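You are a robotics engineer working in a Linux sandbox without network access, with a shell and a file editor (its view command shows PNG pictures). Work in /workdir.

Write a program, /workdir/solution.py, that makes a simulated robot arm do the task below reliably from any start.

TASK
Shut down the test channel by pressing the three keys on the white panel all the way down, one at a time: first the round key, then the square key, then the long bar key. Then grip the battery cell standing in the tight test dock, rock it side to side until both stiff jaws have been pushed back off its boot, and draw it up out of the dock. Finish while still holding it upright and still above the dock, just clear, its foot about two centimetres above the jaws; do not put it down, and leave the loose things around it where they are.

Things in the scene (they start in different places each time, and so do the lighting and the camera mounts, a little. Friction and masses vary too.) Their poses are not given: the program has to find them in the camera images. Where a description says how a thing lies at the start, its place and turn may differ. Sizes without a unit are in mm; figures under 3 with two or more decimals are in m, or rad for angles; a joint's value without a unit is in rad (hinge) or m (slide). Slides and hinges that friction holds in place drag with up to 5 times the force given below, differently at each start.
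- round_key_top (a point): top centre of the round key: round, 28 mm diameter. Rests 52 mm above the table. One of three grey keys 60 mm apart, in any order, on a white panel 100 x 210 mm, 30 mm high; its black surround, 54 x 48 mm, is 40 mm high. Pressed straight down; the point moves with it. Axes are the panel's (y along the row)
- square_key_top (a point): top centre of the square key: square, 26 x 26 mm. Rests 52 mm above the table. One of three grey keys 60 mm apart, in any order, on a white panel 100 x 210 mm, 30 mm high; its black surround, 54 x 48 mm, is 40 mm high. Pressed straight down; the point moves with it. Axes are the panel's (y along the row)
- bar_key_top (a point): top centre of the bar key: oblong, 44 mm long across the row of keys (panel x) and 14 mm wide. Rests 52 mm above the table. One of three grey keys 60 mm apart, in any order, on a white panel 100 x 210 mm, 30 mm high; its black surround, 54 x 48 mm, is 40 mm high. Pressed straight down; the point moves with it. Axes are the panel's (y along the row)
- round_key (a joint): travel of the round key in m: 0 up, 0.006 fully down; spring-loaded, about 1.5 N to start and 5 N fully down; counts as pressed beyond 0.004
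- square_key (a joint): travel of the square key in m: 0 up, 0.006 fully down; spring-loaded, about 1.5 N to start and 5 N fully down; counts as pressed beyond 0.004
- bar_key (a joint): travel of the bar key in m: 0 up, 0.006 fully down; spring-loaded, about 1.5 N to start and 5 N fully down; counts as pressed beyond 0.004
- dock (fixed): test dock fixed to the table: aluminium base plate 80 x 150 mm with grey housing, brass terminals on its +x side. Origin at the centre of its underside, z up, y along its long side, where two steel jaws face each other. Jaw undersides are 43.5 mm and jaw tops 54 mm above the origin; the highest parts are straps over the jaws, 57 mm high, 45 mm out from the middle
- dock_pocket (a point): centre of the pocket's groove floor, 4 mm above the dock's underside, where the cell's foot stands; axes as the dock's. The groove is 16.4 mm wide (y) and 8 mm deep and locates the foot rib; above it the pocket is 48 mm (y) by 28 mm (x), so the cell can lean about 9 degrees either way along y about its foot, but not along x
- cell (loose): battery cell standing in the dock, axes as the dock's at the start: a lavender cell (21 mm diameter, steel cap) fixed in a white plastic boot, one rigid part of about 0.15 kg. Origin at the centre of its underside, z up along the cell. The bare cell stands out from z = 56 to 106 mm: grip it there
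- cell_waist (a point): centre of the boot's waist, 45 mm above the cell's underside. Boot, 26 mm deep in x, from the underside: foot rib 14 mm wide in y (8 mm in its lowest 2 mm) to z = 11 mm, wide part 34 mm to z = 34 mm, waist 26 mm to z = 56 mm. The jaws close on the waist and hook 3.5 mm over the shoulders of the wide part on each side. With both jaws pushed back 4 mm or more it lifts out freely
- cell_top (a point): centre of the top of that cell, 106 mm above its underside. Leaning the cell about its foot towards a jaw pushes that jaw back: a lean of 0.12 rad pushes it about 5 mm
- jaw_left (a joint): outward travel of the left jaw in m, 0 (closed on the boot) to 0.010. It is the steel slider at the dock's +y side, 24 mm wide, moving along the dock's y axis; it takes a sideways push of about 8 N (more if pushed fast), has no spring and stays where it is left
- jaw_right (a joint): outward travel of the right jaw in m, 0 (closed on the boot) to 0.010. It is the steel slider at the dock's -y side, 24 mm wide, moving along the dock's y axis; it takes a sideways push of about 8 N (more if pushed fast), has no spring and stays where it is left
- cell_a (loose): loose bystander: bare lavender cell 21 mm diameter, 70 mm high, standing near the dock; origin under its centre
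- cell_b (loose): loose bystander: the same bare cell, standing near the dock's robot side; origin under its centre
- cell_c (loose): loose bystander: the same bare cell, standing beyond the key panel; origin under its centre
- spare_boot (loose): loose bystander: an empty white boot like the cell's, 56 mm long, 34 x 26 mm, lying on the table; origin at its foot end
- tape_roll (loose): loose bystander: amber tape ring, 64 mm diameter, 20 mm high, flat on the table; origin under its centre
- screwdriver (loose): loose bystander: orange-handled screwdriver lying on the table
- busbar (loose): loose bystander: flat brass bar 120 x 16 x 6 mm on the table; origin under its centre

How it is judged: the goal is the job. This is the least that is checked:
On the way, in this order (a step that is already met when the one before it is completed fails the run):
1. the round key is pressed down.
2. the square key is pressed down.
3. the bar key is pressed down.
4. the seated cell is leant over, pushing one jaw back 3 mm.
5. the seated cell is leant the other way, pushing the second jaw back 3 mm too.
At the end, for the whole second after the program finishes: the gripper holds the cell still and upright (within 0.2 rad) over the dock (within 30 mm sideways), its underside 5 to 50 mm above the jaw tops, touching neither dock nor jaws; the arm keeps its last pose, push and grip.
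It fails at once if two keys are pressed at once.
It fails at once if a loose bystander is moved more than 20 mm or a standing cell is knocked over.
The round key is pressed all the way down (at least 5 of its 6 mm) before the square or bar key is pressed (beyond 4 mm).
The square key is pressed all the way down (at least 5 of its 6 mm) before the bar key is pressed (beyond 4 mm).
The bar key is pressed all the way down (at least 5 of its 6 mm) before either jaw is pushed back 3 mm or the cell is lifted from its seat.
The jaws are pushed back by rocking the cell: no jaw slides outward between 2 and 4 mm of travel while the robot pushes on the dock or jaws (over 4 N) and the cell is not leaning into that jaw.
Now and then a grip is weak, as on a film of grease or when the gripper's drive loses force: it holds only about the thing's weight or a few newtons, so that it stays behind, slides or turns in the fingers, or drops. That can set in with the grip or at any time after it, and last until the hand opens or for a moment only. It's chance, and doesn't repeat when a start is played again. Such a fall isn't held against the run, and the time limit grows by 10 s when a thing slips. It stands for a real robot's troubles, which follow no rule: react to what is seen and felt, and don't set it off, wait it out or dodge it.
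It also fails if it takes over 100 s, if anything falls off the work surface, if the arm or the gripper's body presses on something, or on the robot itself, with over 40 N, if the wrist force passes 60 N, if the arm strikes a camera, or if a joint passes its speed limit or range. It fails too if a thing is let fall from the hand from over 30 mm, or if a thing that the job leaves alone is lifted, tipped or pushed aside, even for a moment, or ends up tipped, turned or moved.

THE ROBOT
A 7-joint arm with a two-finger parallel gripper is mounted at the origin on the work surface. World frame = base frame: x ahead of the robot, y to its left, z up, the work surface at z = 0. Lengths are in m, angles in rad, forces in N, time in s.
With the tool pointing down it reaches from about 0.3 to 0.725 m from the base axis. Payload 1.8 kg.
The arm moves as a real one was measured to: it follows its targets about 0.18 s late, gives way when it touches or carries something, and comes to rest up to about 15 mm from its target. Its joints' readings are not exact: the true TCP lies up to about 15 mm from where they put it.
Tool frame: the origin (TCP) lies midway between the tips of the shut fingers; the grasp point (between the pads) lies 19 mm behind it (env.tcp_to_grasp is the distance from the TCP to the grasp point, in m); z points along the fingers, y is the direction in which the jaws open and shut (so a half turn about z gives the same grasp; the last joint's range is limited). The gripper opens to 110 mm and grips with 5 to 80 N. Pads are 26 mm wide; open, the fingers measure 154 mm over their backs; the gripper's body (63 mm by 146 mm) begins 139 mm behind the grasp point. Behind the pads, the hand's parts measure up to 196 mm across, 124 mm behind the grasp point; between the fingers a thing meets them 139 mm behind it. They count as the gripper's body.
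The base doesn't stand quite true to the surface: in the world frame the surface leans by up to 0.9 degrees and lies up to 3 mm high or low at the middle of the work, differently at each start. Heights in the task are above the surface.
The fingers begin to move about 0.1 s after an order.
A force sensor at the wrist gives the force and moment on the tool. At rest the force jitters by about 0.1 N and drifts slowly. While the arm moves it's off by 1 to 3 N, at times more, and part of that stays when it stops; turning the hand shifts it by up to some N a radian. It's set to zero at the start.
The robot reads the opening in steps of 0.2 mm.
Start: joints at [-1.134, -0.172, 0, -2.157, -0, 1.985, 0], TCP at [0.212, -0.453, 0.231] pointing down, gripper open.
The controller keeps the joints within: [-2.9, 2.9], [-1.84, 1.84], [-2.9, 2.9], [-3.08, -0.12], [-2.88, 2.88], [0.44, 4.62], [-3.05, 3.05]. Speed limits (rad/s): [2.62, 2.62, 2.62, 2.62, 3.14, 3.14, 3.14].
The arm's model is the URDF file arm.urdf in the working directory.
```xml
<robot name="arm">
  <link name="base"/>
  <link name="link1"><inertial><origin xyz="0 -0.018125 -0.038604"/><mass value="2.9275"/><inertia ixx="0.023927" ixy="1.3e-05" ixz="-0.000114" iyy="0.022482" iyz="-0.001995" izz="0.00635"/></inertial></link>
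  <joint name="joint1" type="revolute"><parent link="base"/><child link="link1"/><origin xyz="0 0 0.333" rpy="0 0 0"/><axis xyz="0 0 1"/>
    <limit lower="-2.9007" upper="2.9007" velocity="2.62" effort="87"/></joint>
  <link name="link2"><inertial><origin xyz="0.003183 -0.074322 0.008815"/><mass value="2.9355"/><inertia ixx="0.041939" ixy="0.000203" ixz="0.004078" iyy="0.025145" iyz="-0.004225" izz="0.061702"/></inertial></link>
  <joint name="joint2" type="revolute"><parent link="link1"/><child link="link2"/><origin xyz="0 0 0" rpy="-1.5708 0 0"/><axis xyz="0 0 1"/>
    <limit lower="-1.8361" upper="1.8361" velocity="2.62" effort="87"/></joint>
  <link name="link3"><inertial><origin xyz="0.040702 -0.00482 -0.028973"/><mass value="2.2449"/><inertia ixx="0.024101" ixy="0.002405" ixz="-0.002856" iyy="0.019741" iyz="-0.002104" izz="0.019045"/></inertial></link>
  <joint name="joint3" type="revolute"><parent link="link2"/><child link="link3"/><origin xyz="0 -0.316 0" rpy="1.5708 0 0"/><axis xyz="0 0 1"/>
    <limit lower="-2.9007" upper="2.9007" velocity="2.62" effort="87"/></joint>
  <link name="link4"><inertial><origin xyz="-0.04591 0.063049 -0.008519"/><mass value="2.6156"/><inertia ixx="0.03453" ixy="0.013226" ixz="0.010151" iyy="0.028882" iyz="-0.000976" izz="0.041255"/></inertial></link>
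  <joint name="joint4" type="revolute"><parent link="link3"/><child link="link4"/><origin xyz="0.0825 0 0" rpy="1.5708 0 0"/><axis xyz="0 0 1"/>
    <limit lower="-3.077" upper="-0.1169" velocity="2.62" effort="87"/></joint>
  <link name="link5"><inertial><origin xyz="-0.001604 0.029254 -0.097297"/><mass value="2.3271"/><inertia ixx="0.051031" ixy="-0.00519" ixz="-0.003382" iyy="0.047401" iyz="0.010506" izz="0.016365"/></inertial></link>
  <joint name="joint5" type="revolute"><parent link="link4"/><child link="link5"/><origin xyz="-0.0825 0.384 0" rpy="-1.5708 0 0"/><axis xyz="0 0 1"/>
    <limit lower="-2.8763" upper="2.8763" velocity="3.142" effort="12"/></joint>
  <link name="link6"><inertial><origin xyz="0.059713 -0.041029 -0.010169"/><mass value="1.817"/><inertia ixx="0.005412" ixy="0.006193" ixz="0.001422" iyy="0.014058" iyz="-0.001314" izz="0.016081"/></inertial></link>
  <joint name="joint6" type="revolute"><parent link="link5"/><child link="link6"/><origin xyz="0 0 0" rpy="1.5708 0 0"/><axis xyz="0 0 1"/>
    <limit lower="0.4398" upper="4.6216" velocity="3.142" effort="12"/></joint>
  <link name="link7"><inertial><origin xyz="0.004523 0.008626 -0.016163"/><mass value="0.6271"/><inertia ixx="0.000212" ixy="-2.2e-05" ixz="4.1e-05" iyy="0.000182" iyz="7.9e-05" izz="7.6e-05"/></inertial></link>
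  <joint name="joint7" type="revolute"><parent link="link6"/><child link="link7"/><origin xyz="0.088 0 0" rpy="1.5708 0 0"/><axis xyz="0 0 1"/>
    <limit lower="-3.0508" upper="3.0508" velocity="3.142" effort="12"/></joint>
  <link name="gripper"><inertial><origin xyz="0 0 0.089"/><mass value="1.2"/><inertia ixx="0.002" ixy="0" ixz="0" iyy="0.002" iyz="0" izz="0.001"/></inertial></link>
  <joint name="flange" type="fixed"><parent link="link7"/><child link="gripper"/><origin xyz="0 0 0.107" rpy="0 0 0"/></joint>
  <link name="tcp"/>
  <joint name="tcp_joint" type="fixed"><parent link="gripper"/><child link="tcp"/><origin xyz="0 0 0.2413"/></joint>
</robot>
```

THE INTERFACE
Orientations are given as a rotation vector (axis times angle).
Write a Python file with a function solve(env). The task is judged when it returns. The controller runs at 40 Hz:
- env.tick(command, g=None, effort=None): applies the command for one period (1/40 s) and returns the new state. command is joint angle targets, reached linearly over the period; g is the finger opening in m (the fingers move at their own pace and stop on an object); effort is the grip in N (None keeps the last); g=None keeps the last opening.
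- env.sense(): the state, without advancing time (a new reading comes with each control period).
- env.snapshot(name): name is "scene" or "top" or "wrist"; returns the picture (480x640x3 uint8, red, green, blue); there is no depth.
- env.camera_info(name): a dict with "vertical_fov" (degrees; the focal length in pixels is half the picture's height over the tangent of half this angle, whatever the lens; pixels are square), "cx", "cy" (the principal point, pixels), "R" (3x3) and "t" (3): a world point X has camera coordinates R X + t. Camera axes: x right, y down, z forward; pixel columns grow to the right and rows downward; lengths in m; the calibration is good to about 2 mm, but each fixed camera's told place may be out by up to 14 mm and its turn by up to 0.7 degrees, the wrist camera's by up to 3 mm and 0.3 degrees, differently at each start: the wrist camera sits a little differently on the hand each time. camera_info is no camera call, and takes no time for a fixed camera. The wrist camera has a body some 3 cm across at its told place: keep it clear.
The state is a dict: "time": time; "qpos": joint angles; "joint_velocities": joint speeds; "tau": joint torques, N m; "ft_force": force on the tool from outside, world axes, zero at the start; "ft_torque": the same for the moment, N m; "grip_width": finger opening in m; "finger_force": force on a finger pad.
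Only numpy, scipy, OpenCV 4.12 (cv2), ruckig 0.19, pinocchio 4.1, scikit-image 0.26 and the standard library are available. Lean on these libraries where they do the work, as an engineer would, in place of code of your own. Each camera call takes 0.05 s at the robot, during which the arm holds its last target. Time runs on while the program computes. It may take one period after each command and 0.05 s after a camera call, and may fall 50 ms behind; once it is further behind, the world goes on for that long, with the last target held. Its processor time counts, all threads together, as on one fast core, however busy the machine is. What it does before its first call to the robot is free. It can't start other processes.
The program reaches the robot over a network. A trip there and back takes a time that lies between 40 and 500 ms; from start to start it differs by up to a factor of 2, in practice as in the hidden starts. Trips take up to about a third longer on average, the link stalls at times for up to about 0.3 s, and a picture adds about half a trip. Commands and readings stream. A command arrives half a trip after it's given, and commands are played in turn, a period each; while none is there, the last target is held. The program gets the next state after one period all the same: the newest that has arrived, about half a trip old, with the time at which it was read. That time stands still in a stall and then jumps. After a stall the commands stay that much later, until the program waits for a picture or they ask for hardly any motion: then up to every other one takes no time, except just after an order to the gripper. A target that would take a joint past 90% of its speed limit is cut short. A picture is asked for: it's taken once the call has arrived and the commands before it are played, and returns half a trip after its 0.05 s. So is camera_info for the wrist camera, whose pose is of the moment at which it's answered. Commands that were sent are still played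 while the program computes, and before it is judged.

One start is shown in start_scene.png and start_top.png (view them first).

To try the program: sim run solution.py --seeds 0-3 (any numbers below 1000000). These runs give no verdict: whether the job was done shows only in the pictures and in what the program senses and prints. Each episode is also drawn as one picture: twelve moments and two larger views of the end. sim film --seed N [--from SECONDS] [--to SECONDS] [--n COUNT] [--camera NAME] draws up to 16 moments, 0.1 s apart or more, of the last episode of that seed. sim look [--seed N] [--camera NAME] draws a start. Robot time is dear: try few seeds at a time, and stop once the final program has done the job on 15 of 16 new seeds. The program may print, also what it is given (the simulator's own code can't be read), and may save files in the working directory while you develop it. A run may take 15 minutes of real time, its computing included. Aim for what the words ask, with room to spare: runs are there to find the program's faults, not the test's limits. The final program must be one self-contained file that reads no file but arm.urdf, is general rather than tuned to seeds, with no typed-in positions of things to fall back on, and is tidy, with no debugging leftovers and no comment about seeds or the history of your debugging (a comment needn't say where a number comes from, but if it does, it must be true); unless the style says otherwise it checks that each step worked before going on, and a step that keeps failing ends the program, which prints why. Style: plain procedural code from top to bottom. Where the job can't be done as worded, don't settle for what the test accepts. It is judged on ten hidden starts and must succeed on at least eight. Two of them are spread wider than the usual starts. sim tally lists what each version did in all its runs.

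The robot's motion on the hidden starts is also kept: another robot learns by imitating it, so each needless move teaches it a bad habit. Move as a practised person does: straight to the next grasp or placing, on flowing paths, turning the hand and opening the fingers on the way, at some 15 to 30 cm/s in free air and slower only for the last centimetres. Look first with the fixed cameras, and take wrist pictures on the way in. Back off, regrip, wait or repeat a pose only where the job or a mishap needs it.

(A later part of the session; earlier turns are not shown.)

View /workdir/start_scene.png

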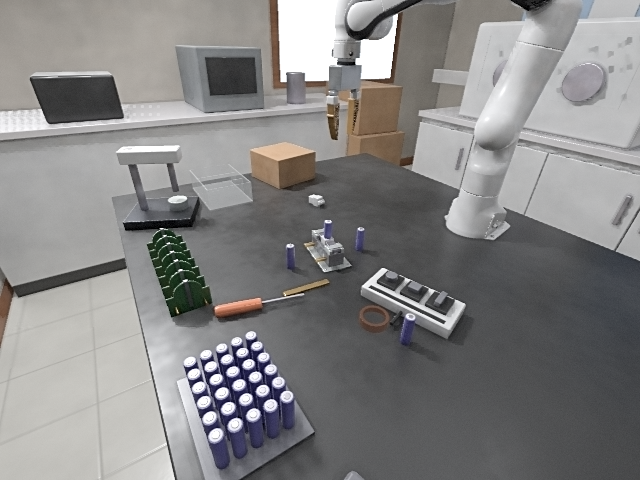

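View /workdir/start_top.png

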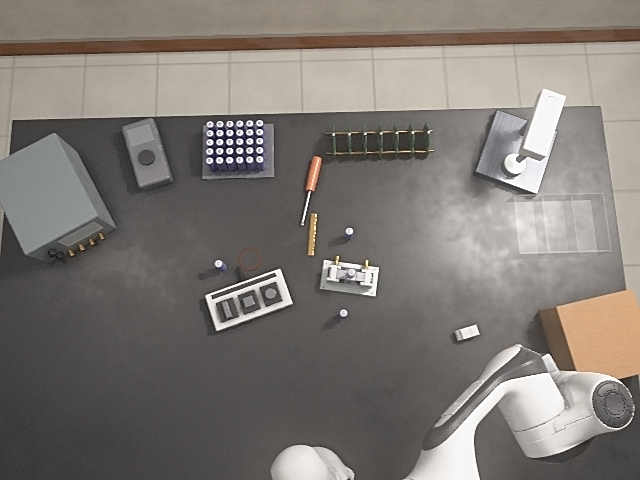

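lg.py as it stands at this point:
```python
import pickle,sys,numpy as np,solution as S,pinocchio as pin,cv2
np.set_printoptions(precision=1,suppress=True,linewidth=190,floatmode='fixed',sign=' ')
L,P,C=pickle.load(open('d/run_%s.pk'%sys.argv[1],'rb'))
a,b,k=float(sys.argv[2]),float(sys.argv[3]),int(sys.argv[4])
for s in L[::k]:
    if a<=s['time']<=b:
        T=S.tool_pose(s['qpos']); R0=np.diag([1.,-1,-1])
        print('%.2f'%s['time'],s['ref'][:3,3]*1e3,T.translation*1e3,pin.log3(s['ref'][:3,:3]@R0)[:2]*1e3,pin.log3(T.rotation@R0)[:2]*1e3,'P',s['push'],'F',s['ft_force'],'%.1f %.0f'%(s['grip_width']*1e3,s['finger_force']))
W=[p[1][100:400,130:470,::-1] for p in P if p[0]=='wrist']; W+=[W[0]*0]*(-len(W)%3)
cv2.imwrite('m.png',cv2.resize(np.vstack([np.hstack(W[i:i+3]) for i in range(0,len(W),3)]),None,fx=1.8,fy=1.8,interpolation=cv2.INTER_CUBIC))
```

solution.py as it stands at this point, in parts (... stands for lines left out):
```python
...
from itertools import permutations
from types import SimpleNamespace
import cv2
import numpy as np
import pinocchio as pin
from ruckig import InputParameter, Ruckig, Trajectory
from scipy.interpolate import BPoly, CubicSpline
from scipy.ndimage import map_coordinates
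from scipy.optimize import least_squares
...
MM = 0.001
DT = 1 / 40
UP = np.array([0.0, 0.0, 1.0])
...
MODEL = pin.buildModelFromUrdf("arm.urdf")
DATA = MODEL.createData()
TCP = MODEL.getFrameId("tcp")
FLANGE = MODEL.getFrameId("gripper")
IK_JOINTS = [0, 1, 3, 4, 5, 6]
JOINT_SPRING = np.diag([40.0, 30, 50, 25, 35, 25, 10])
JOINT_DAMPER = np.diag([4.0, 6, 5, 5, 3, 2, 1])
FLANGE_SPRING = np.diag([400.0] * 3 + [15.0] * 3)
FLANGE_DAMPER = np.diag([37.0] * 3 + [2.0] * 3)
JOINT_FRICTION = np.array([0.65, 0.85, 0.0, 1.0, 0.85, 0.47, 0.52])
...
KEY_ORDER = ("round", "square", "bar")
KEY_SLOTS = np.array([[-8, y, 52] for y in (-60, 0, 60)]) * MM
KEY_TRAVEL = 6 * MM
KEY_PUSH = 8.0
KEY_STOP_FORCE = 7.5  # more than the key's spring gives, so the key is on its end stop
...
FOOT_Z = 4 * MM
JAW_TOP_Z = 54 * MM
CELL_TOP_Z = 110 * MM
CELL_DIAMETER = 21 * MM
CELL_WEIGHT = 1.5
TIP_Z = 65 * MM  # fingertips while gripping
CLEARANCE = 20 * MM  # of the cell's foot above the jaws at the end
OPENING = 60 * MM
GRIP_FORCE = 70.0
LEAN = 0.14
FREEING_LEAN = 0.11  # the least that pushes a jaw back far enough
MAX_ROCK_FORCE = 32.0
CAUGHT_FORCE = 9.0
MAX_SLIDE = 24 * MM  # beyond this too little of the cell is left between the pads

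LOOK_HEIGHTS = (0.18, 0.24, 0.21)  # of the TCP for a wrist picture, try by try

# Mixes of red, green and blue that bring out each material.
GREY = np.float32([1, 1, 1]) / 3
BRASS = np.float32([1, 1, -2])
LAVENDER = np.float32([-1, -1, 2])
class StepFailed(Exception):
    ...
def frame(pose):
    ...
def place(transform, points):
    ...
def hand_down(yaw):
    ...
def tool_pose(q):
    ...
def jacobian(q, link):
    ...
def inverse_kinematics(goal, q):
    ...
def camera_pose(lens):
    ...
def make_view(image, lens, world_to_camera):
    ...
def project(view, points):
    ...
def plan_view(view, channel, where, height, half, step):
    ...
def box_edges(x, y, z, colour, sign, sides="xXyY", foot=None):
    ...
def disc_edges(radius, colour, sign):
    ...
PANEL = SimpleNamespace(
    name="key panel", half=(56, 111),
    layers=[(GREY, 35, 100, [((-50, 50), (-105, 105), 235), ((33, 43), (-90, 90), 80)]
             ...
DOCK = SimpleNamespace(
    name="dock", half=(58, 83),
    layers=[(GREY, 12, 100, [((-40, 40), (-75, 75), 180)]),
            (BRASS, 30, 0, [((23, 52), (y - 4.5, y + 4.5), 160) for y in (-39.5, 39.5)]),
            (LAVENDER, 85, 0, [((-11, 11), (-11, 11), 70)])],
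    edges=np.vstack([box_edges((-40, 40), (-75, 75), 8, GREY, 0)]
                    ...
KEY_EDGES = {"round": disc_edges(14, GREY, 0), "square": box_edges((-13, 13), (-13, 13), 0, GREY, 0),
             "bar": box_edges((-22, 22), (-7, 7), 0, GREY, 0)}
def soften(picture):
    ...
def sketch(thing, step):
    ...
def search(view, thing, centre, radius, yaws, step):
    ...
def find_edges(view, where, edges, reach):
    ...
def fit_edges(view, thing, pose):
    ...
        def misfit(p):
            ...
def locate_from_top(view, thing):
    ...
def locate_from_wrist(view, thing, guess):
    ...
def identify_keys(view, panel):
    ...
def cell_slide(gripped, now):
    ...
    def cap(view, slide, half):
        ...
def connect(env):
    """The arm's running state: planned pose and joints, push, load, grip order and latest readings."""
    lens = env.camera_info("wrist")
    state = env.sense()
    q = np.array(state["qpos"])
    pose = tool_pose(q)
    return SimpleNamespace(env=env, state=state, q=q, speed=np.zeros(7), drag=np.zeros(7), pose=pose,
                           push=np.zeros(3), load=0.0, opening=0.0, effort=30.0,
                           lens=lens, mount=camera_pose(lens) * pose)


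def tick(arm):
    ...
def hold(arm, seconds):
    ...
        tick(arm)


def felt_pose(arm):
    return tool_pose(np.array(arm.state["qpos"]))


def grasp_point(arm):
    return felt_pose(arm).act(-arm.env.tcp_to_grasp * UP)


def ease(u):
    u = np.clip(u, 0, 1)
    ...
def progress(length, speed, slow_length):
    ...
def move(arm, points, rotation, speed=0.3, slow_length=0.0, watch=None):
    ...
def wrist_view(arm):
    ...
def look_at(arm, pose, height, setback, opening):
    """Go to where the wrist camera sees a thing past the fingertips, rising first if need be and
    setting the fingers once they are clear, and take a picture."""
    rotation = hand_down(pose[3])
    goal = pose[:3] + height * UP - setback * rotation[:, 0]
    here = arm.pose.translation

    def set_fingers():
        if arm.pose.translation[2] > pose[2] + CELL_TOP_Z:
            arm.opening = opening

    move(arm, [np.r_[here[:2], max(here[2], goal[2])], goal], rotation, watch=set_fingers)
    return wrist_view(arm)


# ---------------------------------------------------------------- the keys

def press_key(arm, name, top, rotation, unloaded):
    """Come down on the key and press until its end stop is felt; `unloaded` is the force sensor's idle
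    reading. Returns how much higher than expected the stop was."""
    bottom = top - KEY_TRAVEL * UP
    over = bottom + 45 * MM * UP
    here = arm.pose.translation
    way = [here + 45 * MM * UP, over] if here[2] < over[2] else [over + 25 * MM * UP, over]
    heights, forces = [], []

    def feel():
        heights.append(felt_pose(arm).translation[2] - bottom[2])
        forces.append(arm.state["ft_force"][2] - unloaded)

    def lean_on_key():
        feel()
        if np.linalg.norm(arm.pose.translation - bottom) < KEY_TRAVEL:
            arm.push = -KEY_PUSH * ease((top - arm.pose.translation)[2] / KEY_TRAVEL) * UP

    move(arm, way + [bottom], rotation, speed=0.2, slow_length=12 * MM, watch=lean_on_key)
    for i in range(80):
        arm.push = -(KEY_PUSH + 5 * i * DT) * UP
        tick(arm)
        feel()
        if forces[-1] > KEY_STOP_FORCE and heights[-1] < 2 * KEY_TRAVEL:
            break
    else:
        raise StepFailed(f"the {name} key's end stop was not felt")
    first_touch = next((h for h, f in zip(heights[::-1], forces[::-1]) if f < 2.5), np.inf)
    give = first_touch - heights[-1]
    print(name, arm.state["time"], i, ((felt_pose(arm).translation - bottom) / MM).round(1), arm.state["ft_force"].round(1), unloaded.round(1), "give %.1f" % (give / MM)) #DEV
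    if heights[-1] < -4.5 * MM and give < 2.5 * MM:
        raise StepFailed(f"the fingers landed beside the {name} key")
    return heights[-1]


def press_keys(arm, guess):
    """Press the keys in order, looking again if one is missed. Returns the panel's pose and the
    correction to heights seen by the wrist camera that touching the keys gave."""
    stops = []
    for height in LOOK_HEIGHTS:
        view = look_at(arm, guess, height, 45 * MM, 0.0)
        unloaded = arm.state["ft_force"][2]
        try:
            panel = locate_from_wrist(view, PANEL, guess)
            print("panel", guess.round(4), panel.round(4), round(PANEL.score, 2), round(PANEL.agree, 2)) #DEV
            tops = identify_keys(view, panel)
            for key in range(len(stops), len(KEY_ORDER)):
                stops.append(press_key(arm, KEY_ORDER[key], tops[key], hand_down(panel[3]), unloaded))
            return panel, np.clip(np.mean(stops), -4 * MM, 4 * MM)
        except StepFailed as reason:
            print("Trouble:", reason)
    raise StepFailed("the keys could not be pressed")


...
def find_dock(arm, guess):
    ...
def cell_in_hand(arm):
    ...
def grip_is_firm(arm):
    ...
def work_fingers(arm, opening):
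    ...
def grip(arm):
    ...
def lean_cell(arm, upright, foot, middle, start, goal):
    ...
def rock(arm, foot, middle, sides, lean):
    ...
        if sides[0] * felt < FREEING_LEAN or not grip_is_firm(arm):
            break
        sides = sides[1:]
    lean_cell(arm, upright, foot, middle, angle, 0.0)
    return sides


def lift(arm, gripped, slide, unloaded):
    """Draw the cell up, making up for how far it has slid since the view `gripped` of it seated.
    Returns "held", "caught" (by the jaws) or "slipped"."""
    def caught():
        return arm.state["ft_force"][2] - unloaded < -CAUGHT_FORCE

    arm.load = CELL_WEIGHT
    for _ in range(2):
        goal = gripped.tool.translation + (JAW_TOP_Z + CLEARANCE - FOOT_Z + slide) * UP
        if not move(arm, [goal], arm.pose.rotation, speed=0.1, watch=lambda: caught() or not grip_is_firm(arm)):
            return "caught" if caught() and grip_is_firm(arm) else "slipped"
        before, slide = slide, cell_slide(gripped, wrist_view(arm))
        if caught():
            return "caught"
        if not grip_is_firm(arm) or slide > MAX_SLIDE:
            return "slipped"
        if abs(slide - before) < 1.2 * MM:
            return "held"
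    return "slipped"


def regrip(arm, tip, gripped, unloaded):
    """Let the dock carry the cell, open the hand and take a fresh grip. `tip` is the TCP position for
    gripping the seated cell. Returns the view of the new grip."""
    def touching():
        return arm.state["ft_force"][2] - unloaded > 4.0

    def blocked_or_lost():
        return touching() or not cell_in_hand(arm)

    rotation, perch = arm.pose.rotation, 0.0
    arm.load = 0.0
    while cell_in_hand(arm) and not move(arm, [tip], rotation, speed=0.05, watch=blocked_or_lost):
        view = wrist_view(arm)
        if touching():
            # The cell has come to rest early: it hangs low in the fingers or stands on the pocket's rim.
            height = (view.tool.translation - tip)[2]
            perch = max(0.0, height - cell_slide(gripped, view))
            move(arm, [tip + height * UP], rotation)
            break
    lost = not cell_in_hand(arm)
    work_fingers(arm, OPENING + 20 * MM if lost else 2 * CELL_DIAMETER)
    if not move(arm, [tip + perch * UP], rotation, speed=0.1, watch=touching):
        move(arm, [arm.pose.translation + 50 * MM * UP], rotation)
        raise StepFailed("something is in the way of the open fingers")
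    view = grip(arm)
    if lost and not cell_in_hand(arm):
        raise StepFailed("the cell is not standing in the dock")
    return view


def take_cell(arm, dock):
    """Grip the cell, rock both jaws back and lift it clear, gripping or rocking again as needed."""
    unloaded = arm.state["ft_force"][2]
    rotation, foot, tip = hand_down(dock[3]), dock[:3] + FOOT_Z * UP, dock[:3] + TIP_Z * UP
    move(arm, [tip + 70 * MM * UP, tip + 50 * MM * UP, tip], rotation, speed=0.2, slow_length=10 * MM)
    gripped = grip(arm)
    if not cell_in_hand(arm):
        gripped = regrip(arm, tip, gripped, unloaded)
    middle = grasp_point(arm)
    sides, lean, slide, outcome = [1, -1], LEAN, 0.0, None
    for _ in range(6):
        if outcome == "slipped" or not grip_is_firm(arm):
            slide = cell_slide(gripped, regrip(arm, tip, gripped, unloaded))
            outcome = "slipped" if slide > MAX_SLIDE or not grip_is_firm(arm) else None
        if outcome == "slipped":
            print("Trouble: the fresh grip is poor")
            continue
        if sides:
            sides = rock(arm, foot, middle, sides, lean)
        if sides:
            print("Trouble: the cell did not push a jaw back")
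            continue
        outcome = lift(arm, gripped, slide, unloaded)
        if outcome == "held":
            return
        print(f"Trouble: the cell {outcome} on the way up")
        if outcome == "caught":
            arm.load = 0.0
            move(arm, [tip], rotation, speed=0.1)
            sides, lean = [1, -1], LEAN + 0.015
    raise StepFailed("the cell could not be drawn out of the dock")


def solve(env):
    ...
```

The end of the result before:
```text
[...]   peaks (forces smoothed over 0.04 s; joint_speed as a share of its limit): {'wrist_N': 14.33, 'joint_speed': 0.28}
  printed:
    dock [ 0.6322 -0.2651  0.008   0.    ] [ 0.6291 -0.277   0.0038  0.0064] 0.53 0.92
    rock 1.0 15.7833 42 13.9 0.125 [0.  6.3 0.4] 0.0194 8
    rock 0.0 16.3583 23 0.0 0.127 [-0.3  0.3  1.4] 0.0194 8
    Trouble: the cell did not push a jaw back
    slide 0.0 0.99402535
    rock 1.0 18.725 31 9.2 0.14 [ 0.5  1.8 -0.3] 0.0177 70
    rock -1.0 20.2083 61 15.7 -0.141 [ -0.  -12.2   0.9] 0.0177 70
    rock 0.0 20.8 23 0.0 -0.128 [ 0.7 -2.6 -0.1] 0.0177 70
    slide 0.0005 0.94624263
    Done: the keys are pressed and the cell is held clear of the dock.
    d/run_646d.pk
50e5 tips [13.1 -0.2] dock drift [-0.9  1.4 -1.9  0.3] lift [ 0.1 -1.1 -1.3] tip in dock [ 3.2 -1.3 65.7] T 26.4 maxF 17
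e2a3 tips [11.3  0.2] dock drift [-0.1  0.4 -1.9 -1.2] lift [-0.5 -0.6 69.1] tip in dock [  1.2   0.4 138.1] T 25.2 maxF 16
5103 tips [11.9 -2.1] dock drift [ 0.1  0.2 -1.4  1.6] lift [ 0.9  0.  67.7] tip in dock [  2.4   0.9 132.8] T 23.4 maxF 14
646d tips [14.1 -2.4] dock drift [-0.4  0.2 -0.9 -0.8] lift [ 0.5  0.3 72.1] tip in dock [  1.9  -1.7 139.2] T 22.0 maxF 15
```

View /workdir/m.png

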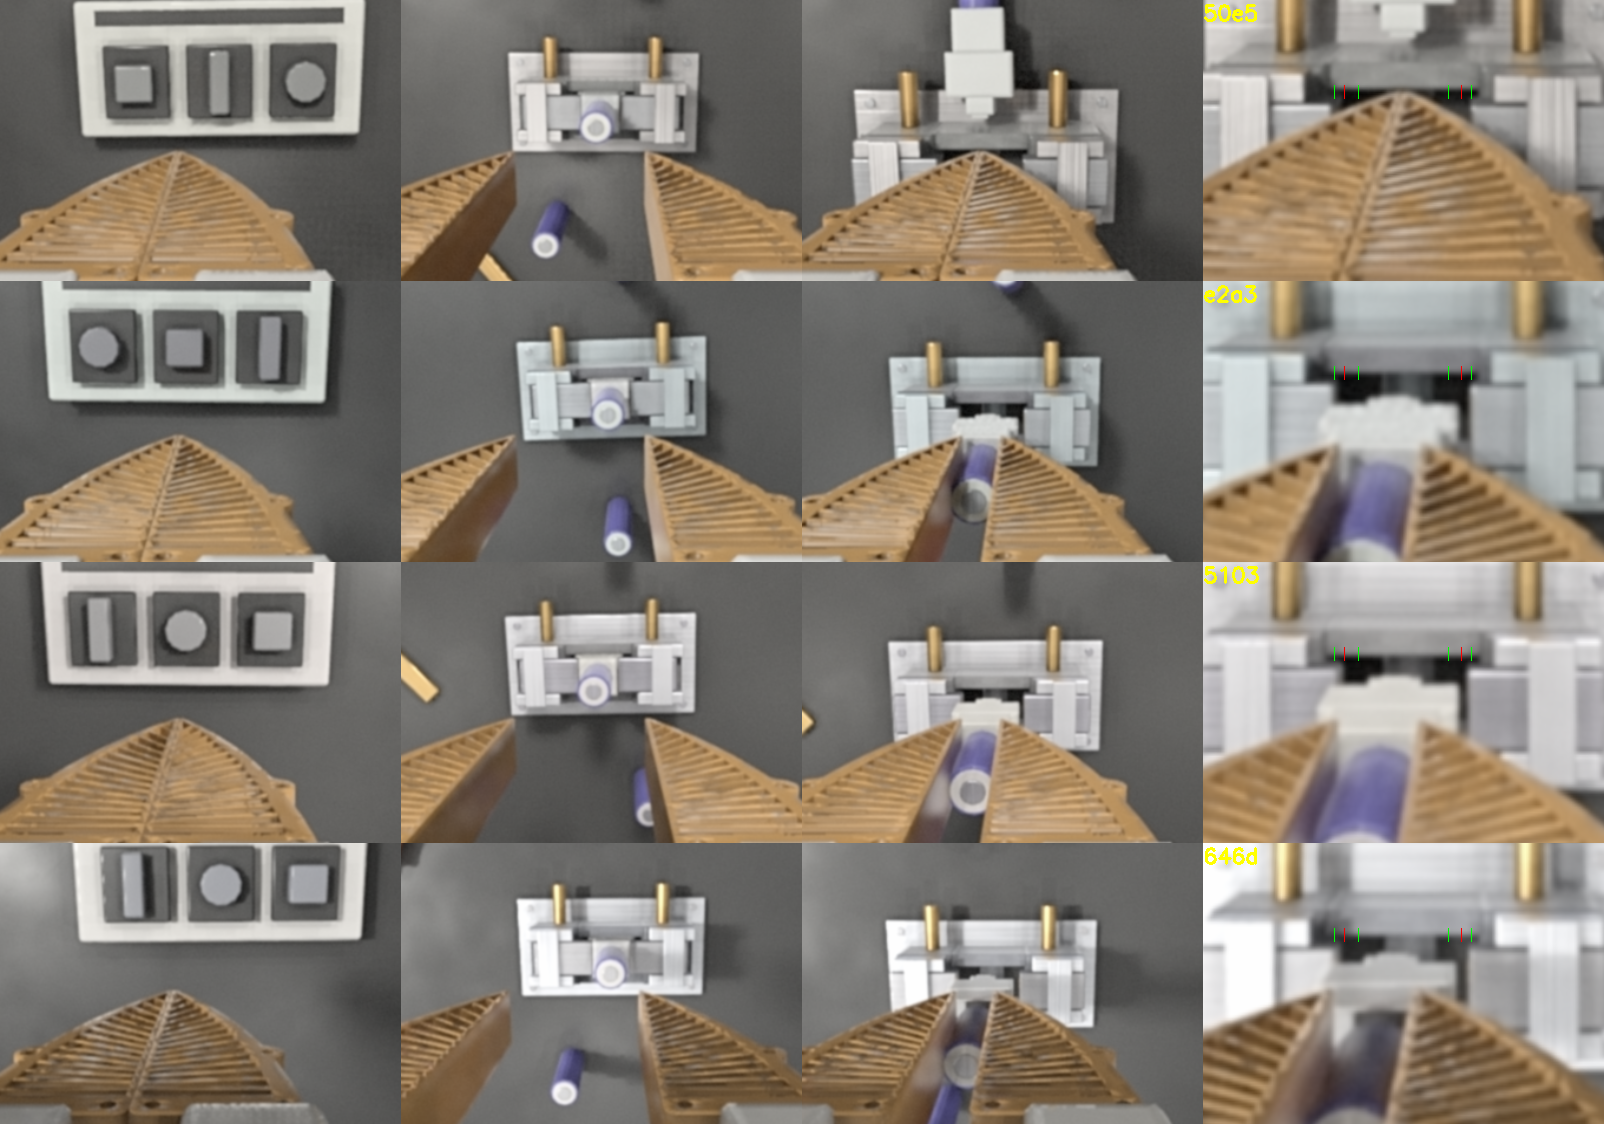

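```bash
cd /workdir; python3 lg.py 50e5 19.6 24 4 | cut -c1-150; python3 - <<'E'
import pickle,solution as S,numpy as np
L,P,C=pickle.load(open('d/run_50e5.pk','rb'))
for p in P[1:]: print(p[2]['time'],S.tool_pose(p[2]['qpos']).translation.round(4),p[2]['grip_width'],p[2]['ft_force'].round(1),p[2]['ft_torque'].round(2))
E
```

View /workdir/m.png

```text
19.65 [553.3 -89.7 132.4] [553.5 -89.5  88.1] [-0.0  0.0] [-0.2 -3.9] P [ 0.0  0.0  0.0] F [ 0.1  0.3 -1.7] 17.7 70
19.74 [553.5 -89.7 139.4] [553.8 -89.5  97.8] [-0.0  0.0] [-0.1 -3.9] P [ 0.0  0.0  0.0] F [ 1.8  0.2 -2.1] 19.8 5
19.85 [553.5 -89.7 140.2] [554.2 -89.6 109.3] [-0.0  0.0] [-0.1 -4.4] P [ 0.0  0.0  0.0] F [ 1.2 -0.6 -2.1] 19.8 5
19.95 [553.5 -89.7 138.1] [554.5 -89.7 119.5] [-0.0  0.0] [-0.1 -4.6] P [ 0.0  0.0  0.0] F [ 0.8  0.1 -2.1] 19.8 5
20.06 [553.4 -89.7 133.4] [554.7 -89.7 130.3] [-0.0  0.0] [-0.1 -4.5] P [ 0.0  0.0  0.0] F [ 0.3  0.2 -1.5] 19.8 5
20.14 [553.2 -89.7 128.4] [554.7 -89.7 137.4] [-0.0  0.0] [-0.1 -3.8] P [ 0.0  0.0  0.0] F [ 0.2 -0.2 -1.0] 19.8 5
20.23 [553.1 -89.7 123.4] [554.1 -89.6 140.2] [-0.0  0.0] [-0.1 -1.7] P [ 0.0  0.0  0.0] F [ 0.2 -0.1 -0.8] 19.8 5
20.34 [553.0 -89.7 118.4] [553.4 -89.5 139.6] [-0.0  0.0] [-0.2  0.6] P [ 0.0  0.0  0.0] F [ 0.1 -0.0 -1.4] 19.8 5
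20.44 [552.9 -89.7 113.4] [553.2 -89.4 136.9] [-0.0  0.0] [-0.2  2.2] P [ 0.0  0.0  0.0] F [ 0.3 -0.1 -0.9] 19.8 5
20.54 [552.8 -89.7 108.4] [553.3 -89.4 130.9] [-0.0  0.0] [-0.2  1.3] P [ 0.0  0.0  0.0] F [ 0.7 -0.1 -1.2] 19.8 5
20.61 [552.7 -89.8 103.4] [553.0 -89.4 126.1] [-0.0  0.0] [-0.3  1.8] P [ 0.0  0.0  0.0] F [ 0.9 -0.3 -2.1] 19.8 5
20.76 [552.6 -89.8  98.4] [552.5 -89.3 116.3] [-0.0  0.0] [-0.3  3.3] P [ 0.0  0.0  0.0] F [ 0.5  0.0 -2.1] 19.8 5
20.83 [552.5 -89.8  93.4] [552.4 -89.3 112.2] [-0.0  0.0] [-0.3  3.6] P [ 0.0  0.0  0.0] F [ 0.5  0.6 -2.0] 19.8 5
20.96 [552.4 -89.8  88.4] [553.9 -89.6 107.5] [-0.0  0.0] [-0.2 -0.6] P [ 0.0  0.0  0.0] F [ 1.4 -0.4  3.2] 19.8 5
21.03 [552.4 -89.8  86.5] [555.2 -89.8 107.5] [-0.0  0.0] [-0.1 -4.7] P [ 0.0  0.0  0.0] F [-0.3  0.3  3.7] 19.8 5
21.96 [552.4 -89.8  86.6] [564.0 -92.5 102.8] [-0.0  0.0] [  0.6 -32.2] P [ 0.0  0.0  0.0] F [ 1.4 -1.0  7.1] 19.8 5
22.03 [552.3 -89.8  87.9] [564.0 -92.5 102.8] [-0.0  0.0] [  0.6 -32.2] P [ 0.0  0.0  0.0] F [ 1.3 -0.9  7.1] 19.8 5
22.13 [552.2 -89.8  92.9] [564.0 -92.5 102.8] [-0.0  0.0] [  0.6 -32.2] P [ 0.0  0.0  0.0] F [ 1.3 -1.0  7.2] 19.8 5
22.22 [552.1 -89.8  99.1] [564.0 -92.5 102.8] [-0.0  0.0] [  0.6 -32.2] P [ 0.0  0.0  0.0] F [ 1.4 -0.8  7.1] 19.8 5
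22.32 [552.0 -89.8 102.6] [564.0 -92.5 102.8] [-0.0  0.0] [  0.6 -32.2] P [ 0.0  0.0  0.0] F [ 1.5 -0.9  7.2] 19.8 5
22.44 [552.0 -89.8 103.0] [564.0 -92.5 102.8] [-0.0  0.0] [  0.6 -32.2] P [ 0.0  0.0  0.0] F [ 1.4 -0.9  7.1] 19.8 5
22.54 [552.0 -89.8 103.0] [563.1 -92.3 103.6] [-0.0  0.0] [  0.6 -30.4] P [ 0.0  0.0  0.0] F [ 1.1 -1.2  3.0] 19.8 5
22.66 [552.0 -89.8 103.0] [558.7 -91.6 104.9] [-0.0  0.0] [  0.3 -18.9] P [ 0.0  0.0  0.0] F [ 0.4 -0.1  0.0] 19.8 5
22.75 [552.0 -89.8 103.0] [556.8 -91.3 105.0] [-0.0  0.0] [  0.1 -13.0] P [ 0.0  0.0  0.0] F [ 1.5 -0.1  0.8] 19.8 5
22.87 [552.0 -89.8 103.0] [556.4 -91.3 105.0] [-0.0  0.0] [  0.1 -12.0] P [ 0.0  0.0  0.0] F [ 1.2  0.6  1.3] 17.7 70
22.95 [552.0 -89.8 103.0] [556.2 -91.2 105.0] [-0.0  0.0] [  0.1 -11.3] P [ 0.0  0.0  0.0] F [ 0.4 -0.1  0.5] 26.8 0
23.06 [552.0 -89.8 102.7] [554.3 -90.9 104.5] [-0.0  0.0] [-0.1 -5.7] P [ 0.0  0.0  0.0] F [-0.1  0.1 -0.1] 40.5 0
23.16 [552.0 -89.8 102.5] [553.6 -90.8 104.3] [-0.0  0.0] [-0.1 -3.5] P [ 0.0  0.0  0.0] F [ 0.4  0.2  0.4] 41.9 0
23.24 [552.0 -89.8 102.5] [553.4 -90.8 104.2] [-0.0  0.0] [-0.2 -3.0] P [ 0.0  0.0  0.0] F [-0.0  0.1  0.1] 42.1 0
23.35 [552.0 -89.8 102.5] [553.4 -90.7 104.2] [-0.0  0.0] [-0.1 -3.0] P [ 0.0  0.0  0.0] F [ 0.2  0.1  0.2] 42.1 0
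23.47 [552.0 -89.8 102.5] [553.4 -90.8 104.2] [-0.0  0.0] [-0.2 -2.9] P [ 0.0  0.0  0.0] F [ 0.3 -0.0  0.1] 42.1 0
23.52 [552.0 -89.8 102.5] [553.4 -90.8 104.2] [-0.0  0.0] [-0.2 -2.9] P [ 0.0  0.0  0.0] F [ 0.2  0.2  0.1] 42.1 0
23.62 [552.0 -89.8 102.5] [553.4 -90.8 104.2] [-0.0  0.0] [-0.2 -2.9] P [ 0.0  0.0  0.0] F [ 0.2  0.3  0.2] 40.3 0
23.75 [552.0 -89.8 102.5] [553.4 -90.8 104.2] [-0.0  0.0] [-0.2 -2.9] P [ 0.0  0.0  0.0] F [ 0.1 -0.0  0.2] 6.8 0
4.7583 [0.5678 0.2938 0.181 ] 0.000436 [-0.2  0.3  0.1] [ 0.03  0.02 -0.01]
12.8667 [ 0.5412 -0.0791  0.1865] 0.05995 [0.2 0.2 0.3] [ 0.03  0.01 -0.01]
15.35 [ 0.5535 -0.0897  0.0724] 0.017658 [-0.1  0.8  0.5] [ 0.18  0.01 -0.01]
21.625 [ 0.5637 -0.0924  0.103 ] 0.019838 [ 1.3 -1.1  7.1] [-0.35 -0.36  0.  ]
24.3417 [ 0.5534 -0.0908  0.1042] 0.000436 [0.2 0.3 0.1] [ 0.02  0.01 -0.01]
26.8167 [ 0.5537 -0.0908  0.0711] 0.000436 [-0.1 -0.   0.3] [ 0.02  0.01 -0.01]
```

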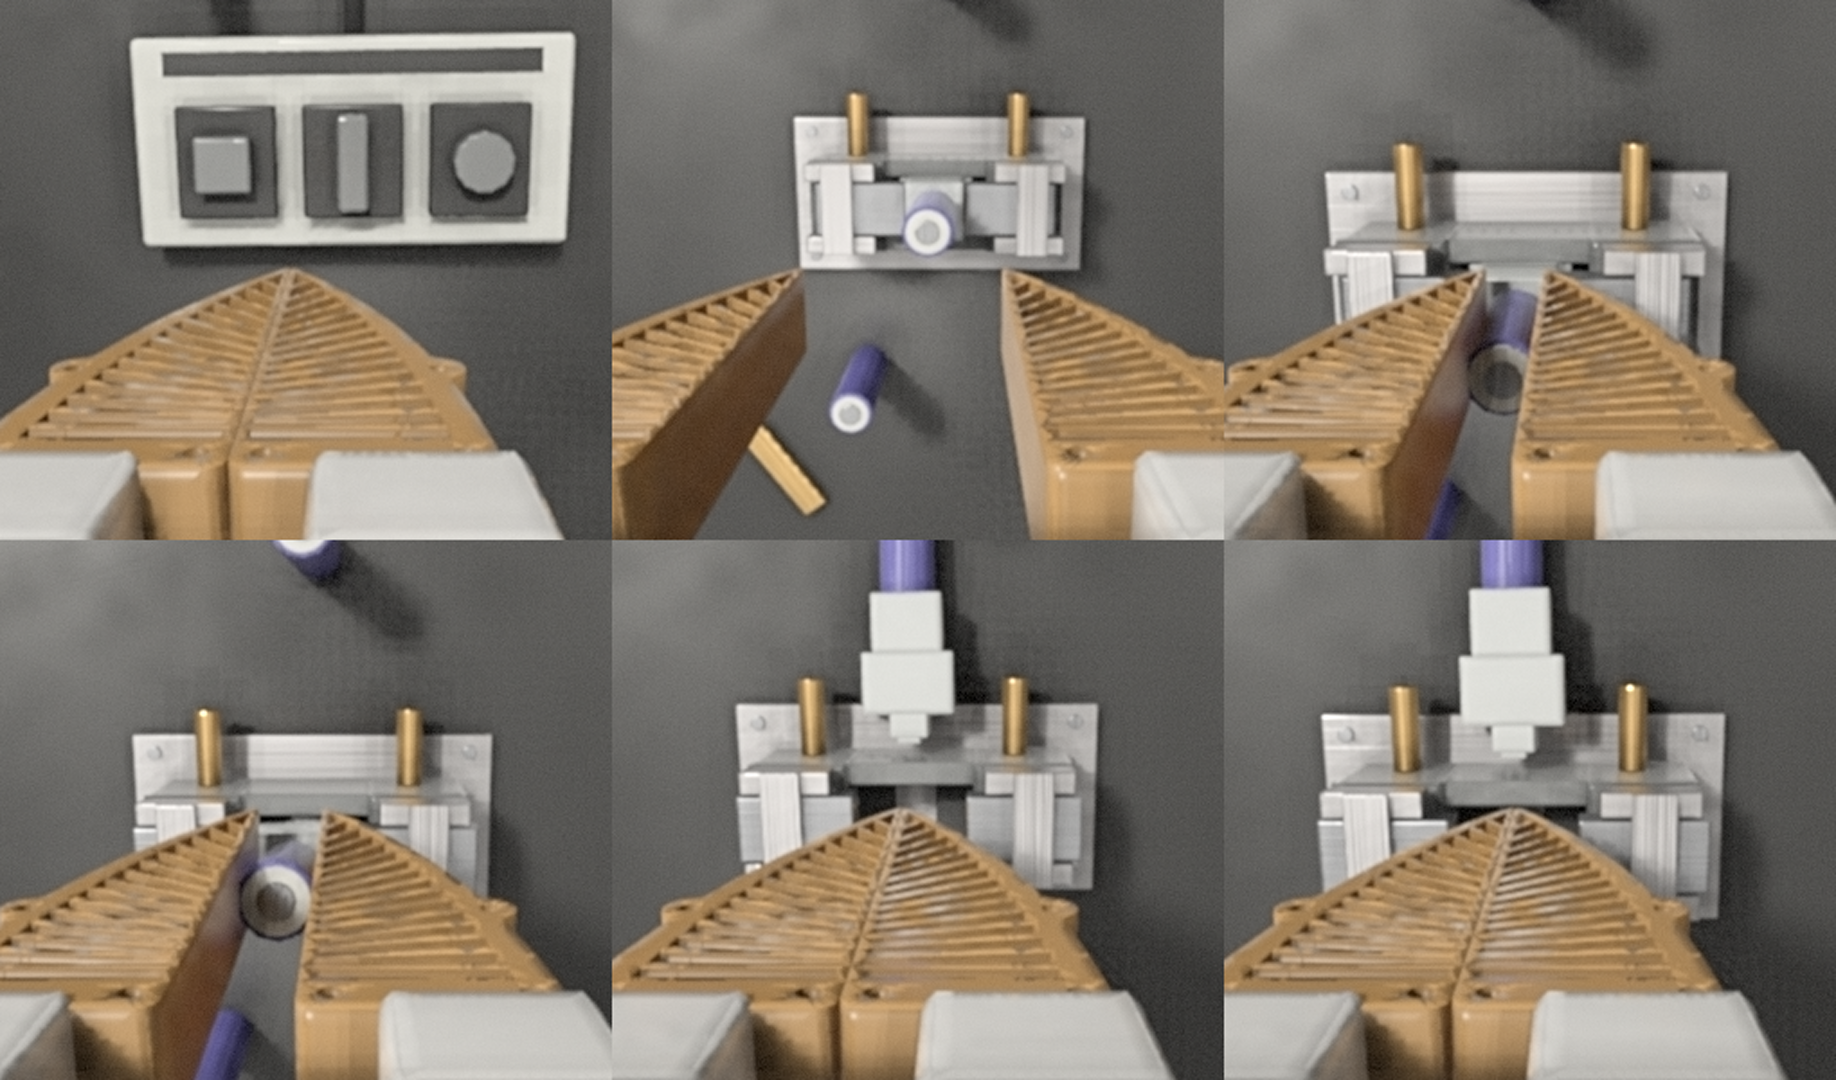

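```bash
cd /workdir; python3 - <<'E'
s=open('solution.py').read()
i=s.index("def lift("); j=s.index("def take_cell")
s=s[:i]+'''def lift(arm, gripped, slide, unloaded):
    """Draw the cell up, making up for how far it has slid since the view `gripped` of it seated.
    Returns "held", "caught" (by the jaws) or "slipped"."""
    def caught():
        return arm.state["ft_force"][2] - unloaded < -CAUGHT_FORCE

    arm.load = CELL_WEIGHT
    for first_look in (True, False):
        goal = gripped.tool.translation + (JAW_TOP_Z + CLEARANCE - FOOT_Z + slide) * UP
        if not move(arm, [goal], arm.pose.rotation, speed=0.1, watch=lambda: caught() or not cell_in_hand(arm)):
            return "caught" if cell_in_hand(arm) else "slipped"
        before, slide = slide, cell_slide(gripped, wrist_view(arm))
        if caught():
            return "caught"
        if not cell_in_hand(arm) or slide > MAX_SLIDE:
            return "slipped"
        # A grip that feels weak is trusted only if a second look shows the cell staying put.
        if abs(slide - before) < 1.2 * MM and (grip_is_firm(arm) or not first_look):
            return "held"
    return "slipped"


def pushing_down(arm, unloaded):
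    return arm.state["ft_force"][2] - unloaded > 3.5


def lower_cell(arm, tip, gripped, unloaded):
    """Lower the cell until the dock carries it, stepping aside if it lands on the pocket's rim.
    Returns how far above its seat it was left."""
    rotation, perch = arm.pose.rotation, 0.0
    seat = np.r_[gripped.tool.translation[:2], tip[2]]
    arm.load = 0.0
    for tries_left in (2, 1, 0):
        if not cell_in_hand(arm) or move(arm, [seat], rotation, speed=0.04,
                                         watch=lambda: pushing_down(arm, unloaded) or not cell_in_hand(arm)):
            return 0.0
        view = wrist_view(arm)
        if not pushing_down(arm, unloaded):
            continue
        offset = view.tool.translation - seat
        perch = max(0.0, offset[2] - cell_slide(gripped, view))
        if perch < 15 * MM or not tries_left:
            move(arm, [seat + offset[2] * UP], rotation)
            hold(arm, 0.2)
            break
        # A cell caught on the rim tips, and carries the hand, towards the pocket.
        seat = seat + 1.5 * MM * np.sign(offset @ rotation[:, 0]) * rotation[:, 0]
        move(arm, [seat + (offset[2] + 10 * MM) * UP], rotation)
        hold(arm, 0.4)
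    return perch


def regrip(arm, tip, gripped, unloaded):
    """Let the dock carry the cell, open the hand and take a fresh grip. `tip` is the TCP position for
    gripping the seated cell. Returns the view of the new grip."""
    perch = lower_cell(arm, tip, gripped, unloaded)
    lost = not cell_in_hand(arm)
    work_fingers(arm, OPENING + 20 * MM if lost else 2 * CELL_DIAMETER)
    if not move(arm, [tip + perch * UP], arm.pose.rotation, speed=0.1, watch=lambda: pushing_down(arm, unloaded + 2)):
        move(arm, [arm.pose.translation + 50 * MM * UP], arm.pose.rotation)
        raise StepFailed("something is in the way of the open fingers")
    view = grip(arm)
    if lost and not cell_in_hand(arm):
        raise StepFailed("the cell is not standing in the dock")
    return view


'''+s[j:]
s=s.replace('''def pushing_down(arm, unloaded):
    return arm.state["ft_force"][2] - unloaded > 3.5


''','')
s=s.replace('''def grasp_point(arm):''','''def upward_force(arm):
    """Upward force on the tool, less what the sensor read when it last hung free and still."""
    return arm.state["ft_force"][2] - arm.unloaded


def grasp_point(arm):''')
s=s.replace('arm.state["ft_force"][2] - unloaded','upward_force(arm)')
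s=s.replace("pushing_down(arm, unloaded + 2)","upward_force(arm) > 1.5 * TOUCH_FORCE").replace("not pushing_down(arm, unloaded)","upward_force(arm) < TOUCH_FORCE").replace("pushing_down(arm, unloaded)","upward_force(arm) > TOUCH_FORCE")
s=s.replace('        unloaded = arm.state["ft_force"][2]\n','').replace('    unloaded = arm.state["ft_force"][2]\n','').replace(", unloaded)",")").replace("unloaded.round(1), ","")
s=s.replace('''; `unloaded` is the force sensor's idle
    reading. Returns how much''','''.
    Returns how much''')
s=s.replace('''watch=set_fingers)
    return wrist_view(arm)''','''watch=set_fingers)
    view = wrist_view(arm)
    arm.unloaded = arm.state["ft_force"][2]
    return view''').replace("load=0.0, opening","load=0.0, unloaded=0.0, opening").replace("CAUGHT_FORCE = 9.0","TOUCH_FORCE = 3.5\nCAUGHT_FORCE = 9.0")
s=s.replace('''    if not move(arm, [tip + perch * UP], arm.pose.rotation, speed=0.1, watch=''','''    if not move(arm, [tip + perch * UP], arm.pose.rotation, speed=0.1,
                watch=''')
open('solution.py','w').write(s)
open('inj.txt','a').write('''
if MODE=='weak':
    _l=lift; N=[]
    def lift(*a):
        r=_l(*a); print('lift says',r); N.append(1)
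        return 'slipped' if len(N)==1 else r
''')
E
grep -n unloaded solution.py
for a in "weak 21" "weak 25" "drop 26"; do set -- $a; m=$1; (cat solution.py wrap.txt; echo "MODE='$m'"; cat inj.txt) > inj_$m.py; echo == $m; sim run inj_$m.py --seeds $2 | grep -vE "^1 run|panel|keys \(|round|square|bar |drawn"; done | tee out.txt;  python3 an.py $(grep -o 'run_....' out.txt | cut -c5-)
```

View /workdir/m.png

```text
296:                           push=np.zeros(3), load=0.0, unloaded=0.0, opening=0.0, effort=30.0,
328:    return arm.state["ft_force"][2] - arm.unloaded
405:    arm.unloaded = arm.state["ft_force"][2]
== weak
seed 21: ran (29.03 s, 1.07 s of it while the program computed)
  peaks (forces smoothed over 0.04 s; joint_speed as a share of its limit): {'wrist_N': 15.91, 'joint_speed': 0.33}
  printed:
    dock [ 0.5532 -0.0841  0.0061 -0.3665] [ 0.552  -0.0898  0.0059 -0.3726] 0.51 0.88
    rock 1.0 16.6583 55 17.4 0.14 [ 3.9 12.2  1.2] 0.0177 70
    rock -1.0 18.225 63 16.9 -0.14 [ -4.  -10.7   0.5] 0.0177 70
    rock 0.0 18.8167 23 0.0 -0.167 [-2.6 -6.7  1.7] 0.0177 70
    slide 0.0 0.92932445
    slide 0.0 0.9306069
    lift says held
    Trouble: the cell slipped on the way up
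    slide 0.0 0.99650085
    slide 0.0 0.9866169
    lift says held
    Done: the keys are pressed and the cell is held clear of the dock.
    d/run_50e5.pk
== weak
seed 25: ran (27.94 s, 0.88 s of it while the program computed)
  peaks (forces smoothed over 0.04 s; joint_speed as a share of its limit): {'wrist_N': 16.74, 'joint_speed': 0.33}
  printed:
    dock [ 0.4348 -0.281   0.0061 -0.1047] [ 0.423  -0.2887  0.0063 -0.1178] 0.5 0.89
    rock 1.0 16.0167 42 12.7 0.141 [0.9 9.  0.1] 0.0177 70
    rock -1.0 17.6833 70 18.8 -0.141 [ -1.9 -13.    2.1] 0.0177 70
    rock 0.0 18.3333 23 0.0 -0.12 [ 0.6 -1.3  1.9] 0.0177 70
    slide 0.0 0.9779392
    slide 0.0 0.97818357
    lift says held
    Trouble: the cell slipped on the way up
    slide -0.001 0.9974695
    slide -0.001 0.9923577
    lift says held
    Done: the keys are pressed and the cell is held clear of the dock.
    d/run_98ec.pk
== drop
seed 26: ran (25.33 s, 0.9 s of it while the program computed)
  peaks (forces smoothed over 0.04 s; joint_speed as a share of its limit): {'wrist_N': 13.23, 'joint_speed': 0.34}
  printed:
    dock [ 0.5828 -0.222   0.0028  0.1571] [ 0.5858 -0.2364  0.0035  0.1859] 0.6 0.93
    rock 1.0 15.275 52 15.4 0.14 [-2.  11.8 -0. ] 0.0177 70
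    rock -1.0 16.75 59 14.7 -0.14 [  2.1 -10.6   0.8] 0.0177 70
    rock 0.0 17.3333 23 0.0 -0.104 [1.1 0.2 0.5] 0.0177 70
    slide 0.044 0.76100796
    Trouble: the cell slipped on the way up
    slide -0.001 0.9870903
    slide -0.001 0.9682114
    Done: the keys are pressed and the cell is held clear of the dock.
    d/run_fece.pk
50e5 tips [13.1 -0.1] dock drift [-0.1  0.4 -1.1 -2.1] lift [ 0.2  0.1 69.2] tip in dock [  1.8   0.5 135.5] T 26.8 maxF 17
98ec tips [11.2 -1.9] dock drift [-0.1  0.3 -1.2 -0.1] lift [ 0.  -0.1 68.6] tip in dock [  1.5  -0.8 135.2] T 25.9 maxF 17
fece tips [ 9.3 -1.2] dock drift [ 0.1  0.1 -1.4 -0.7] lift [ 0.2 -0.1 69.8] tip in dock [  1.7  -0.5 136.2] T 23.5 maxF 15
```

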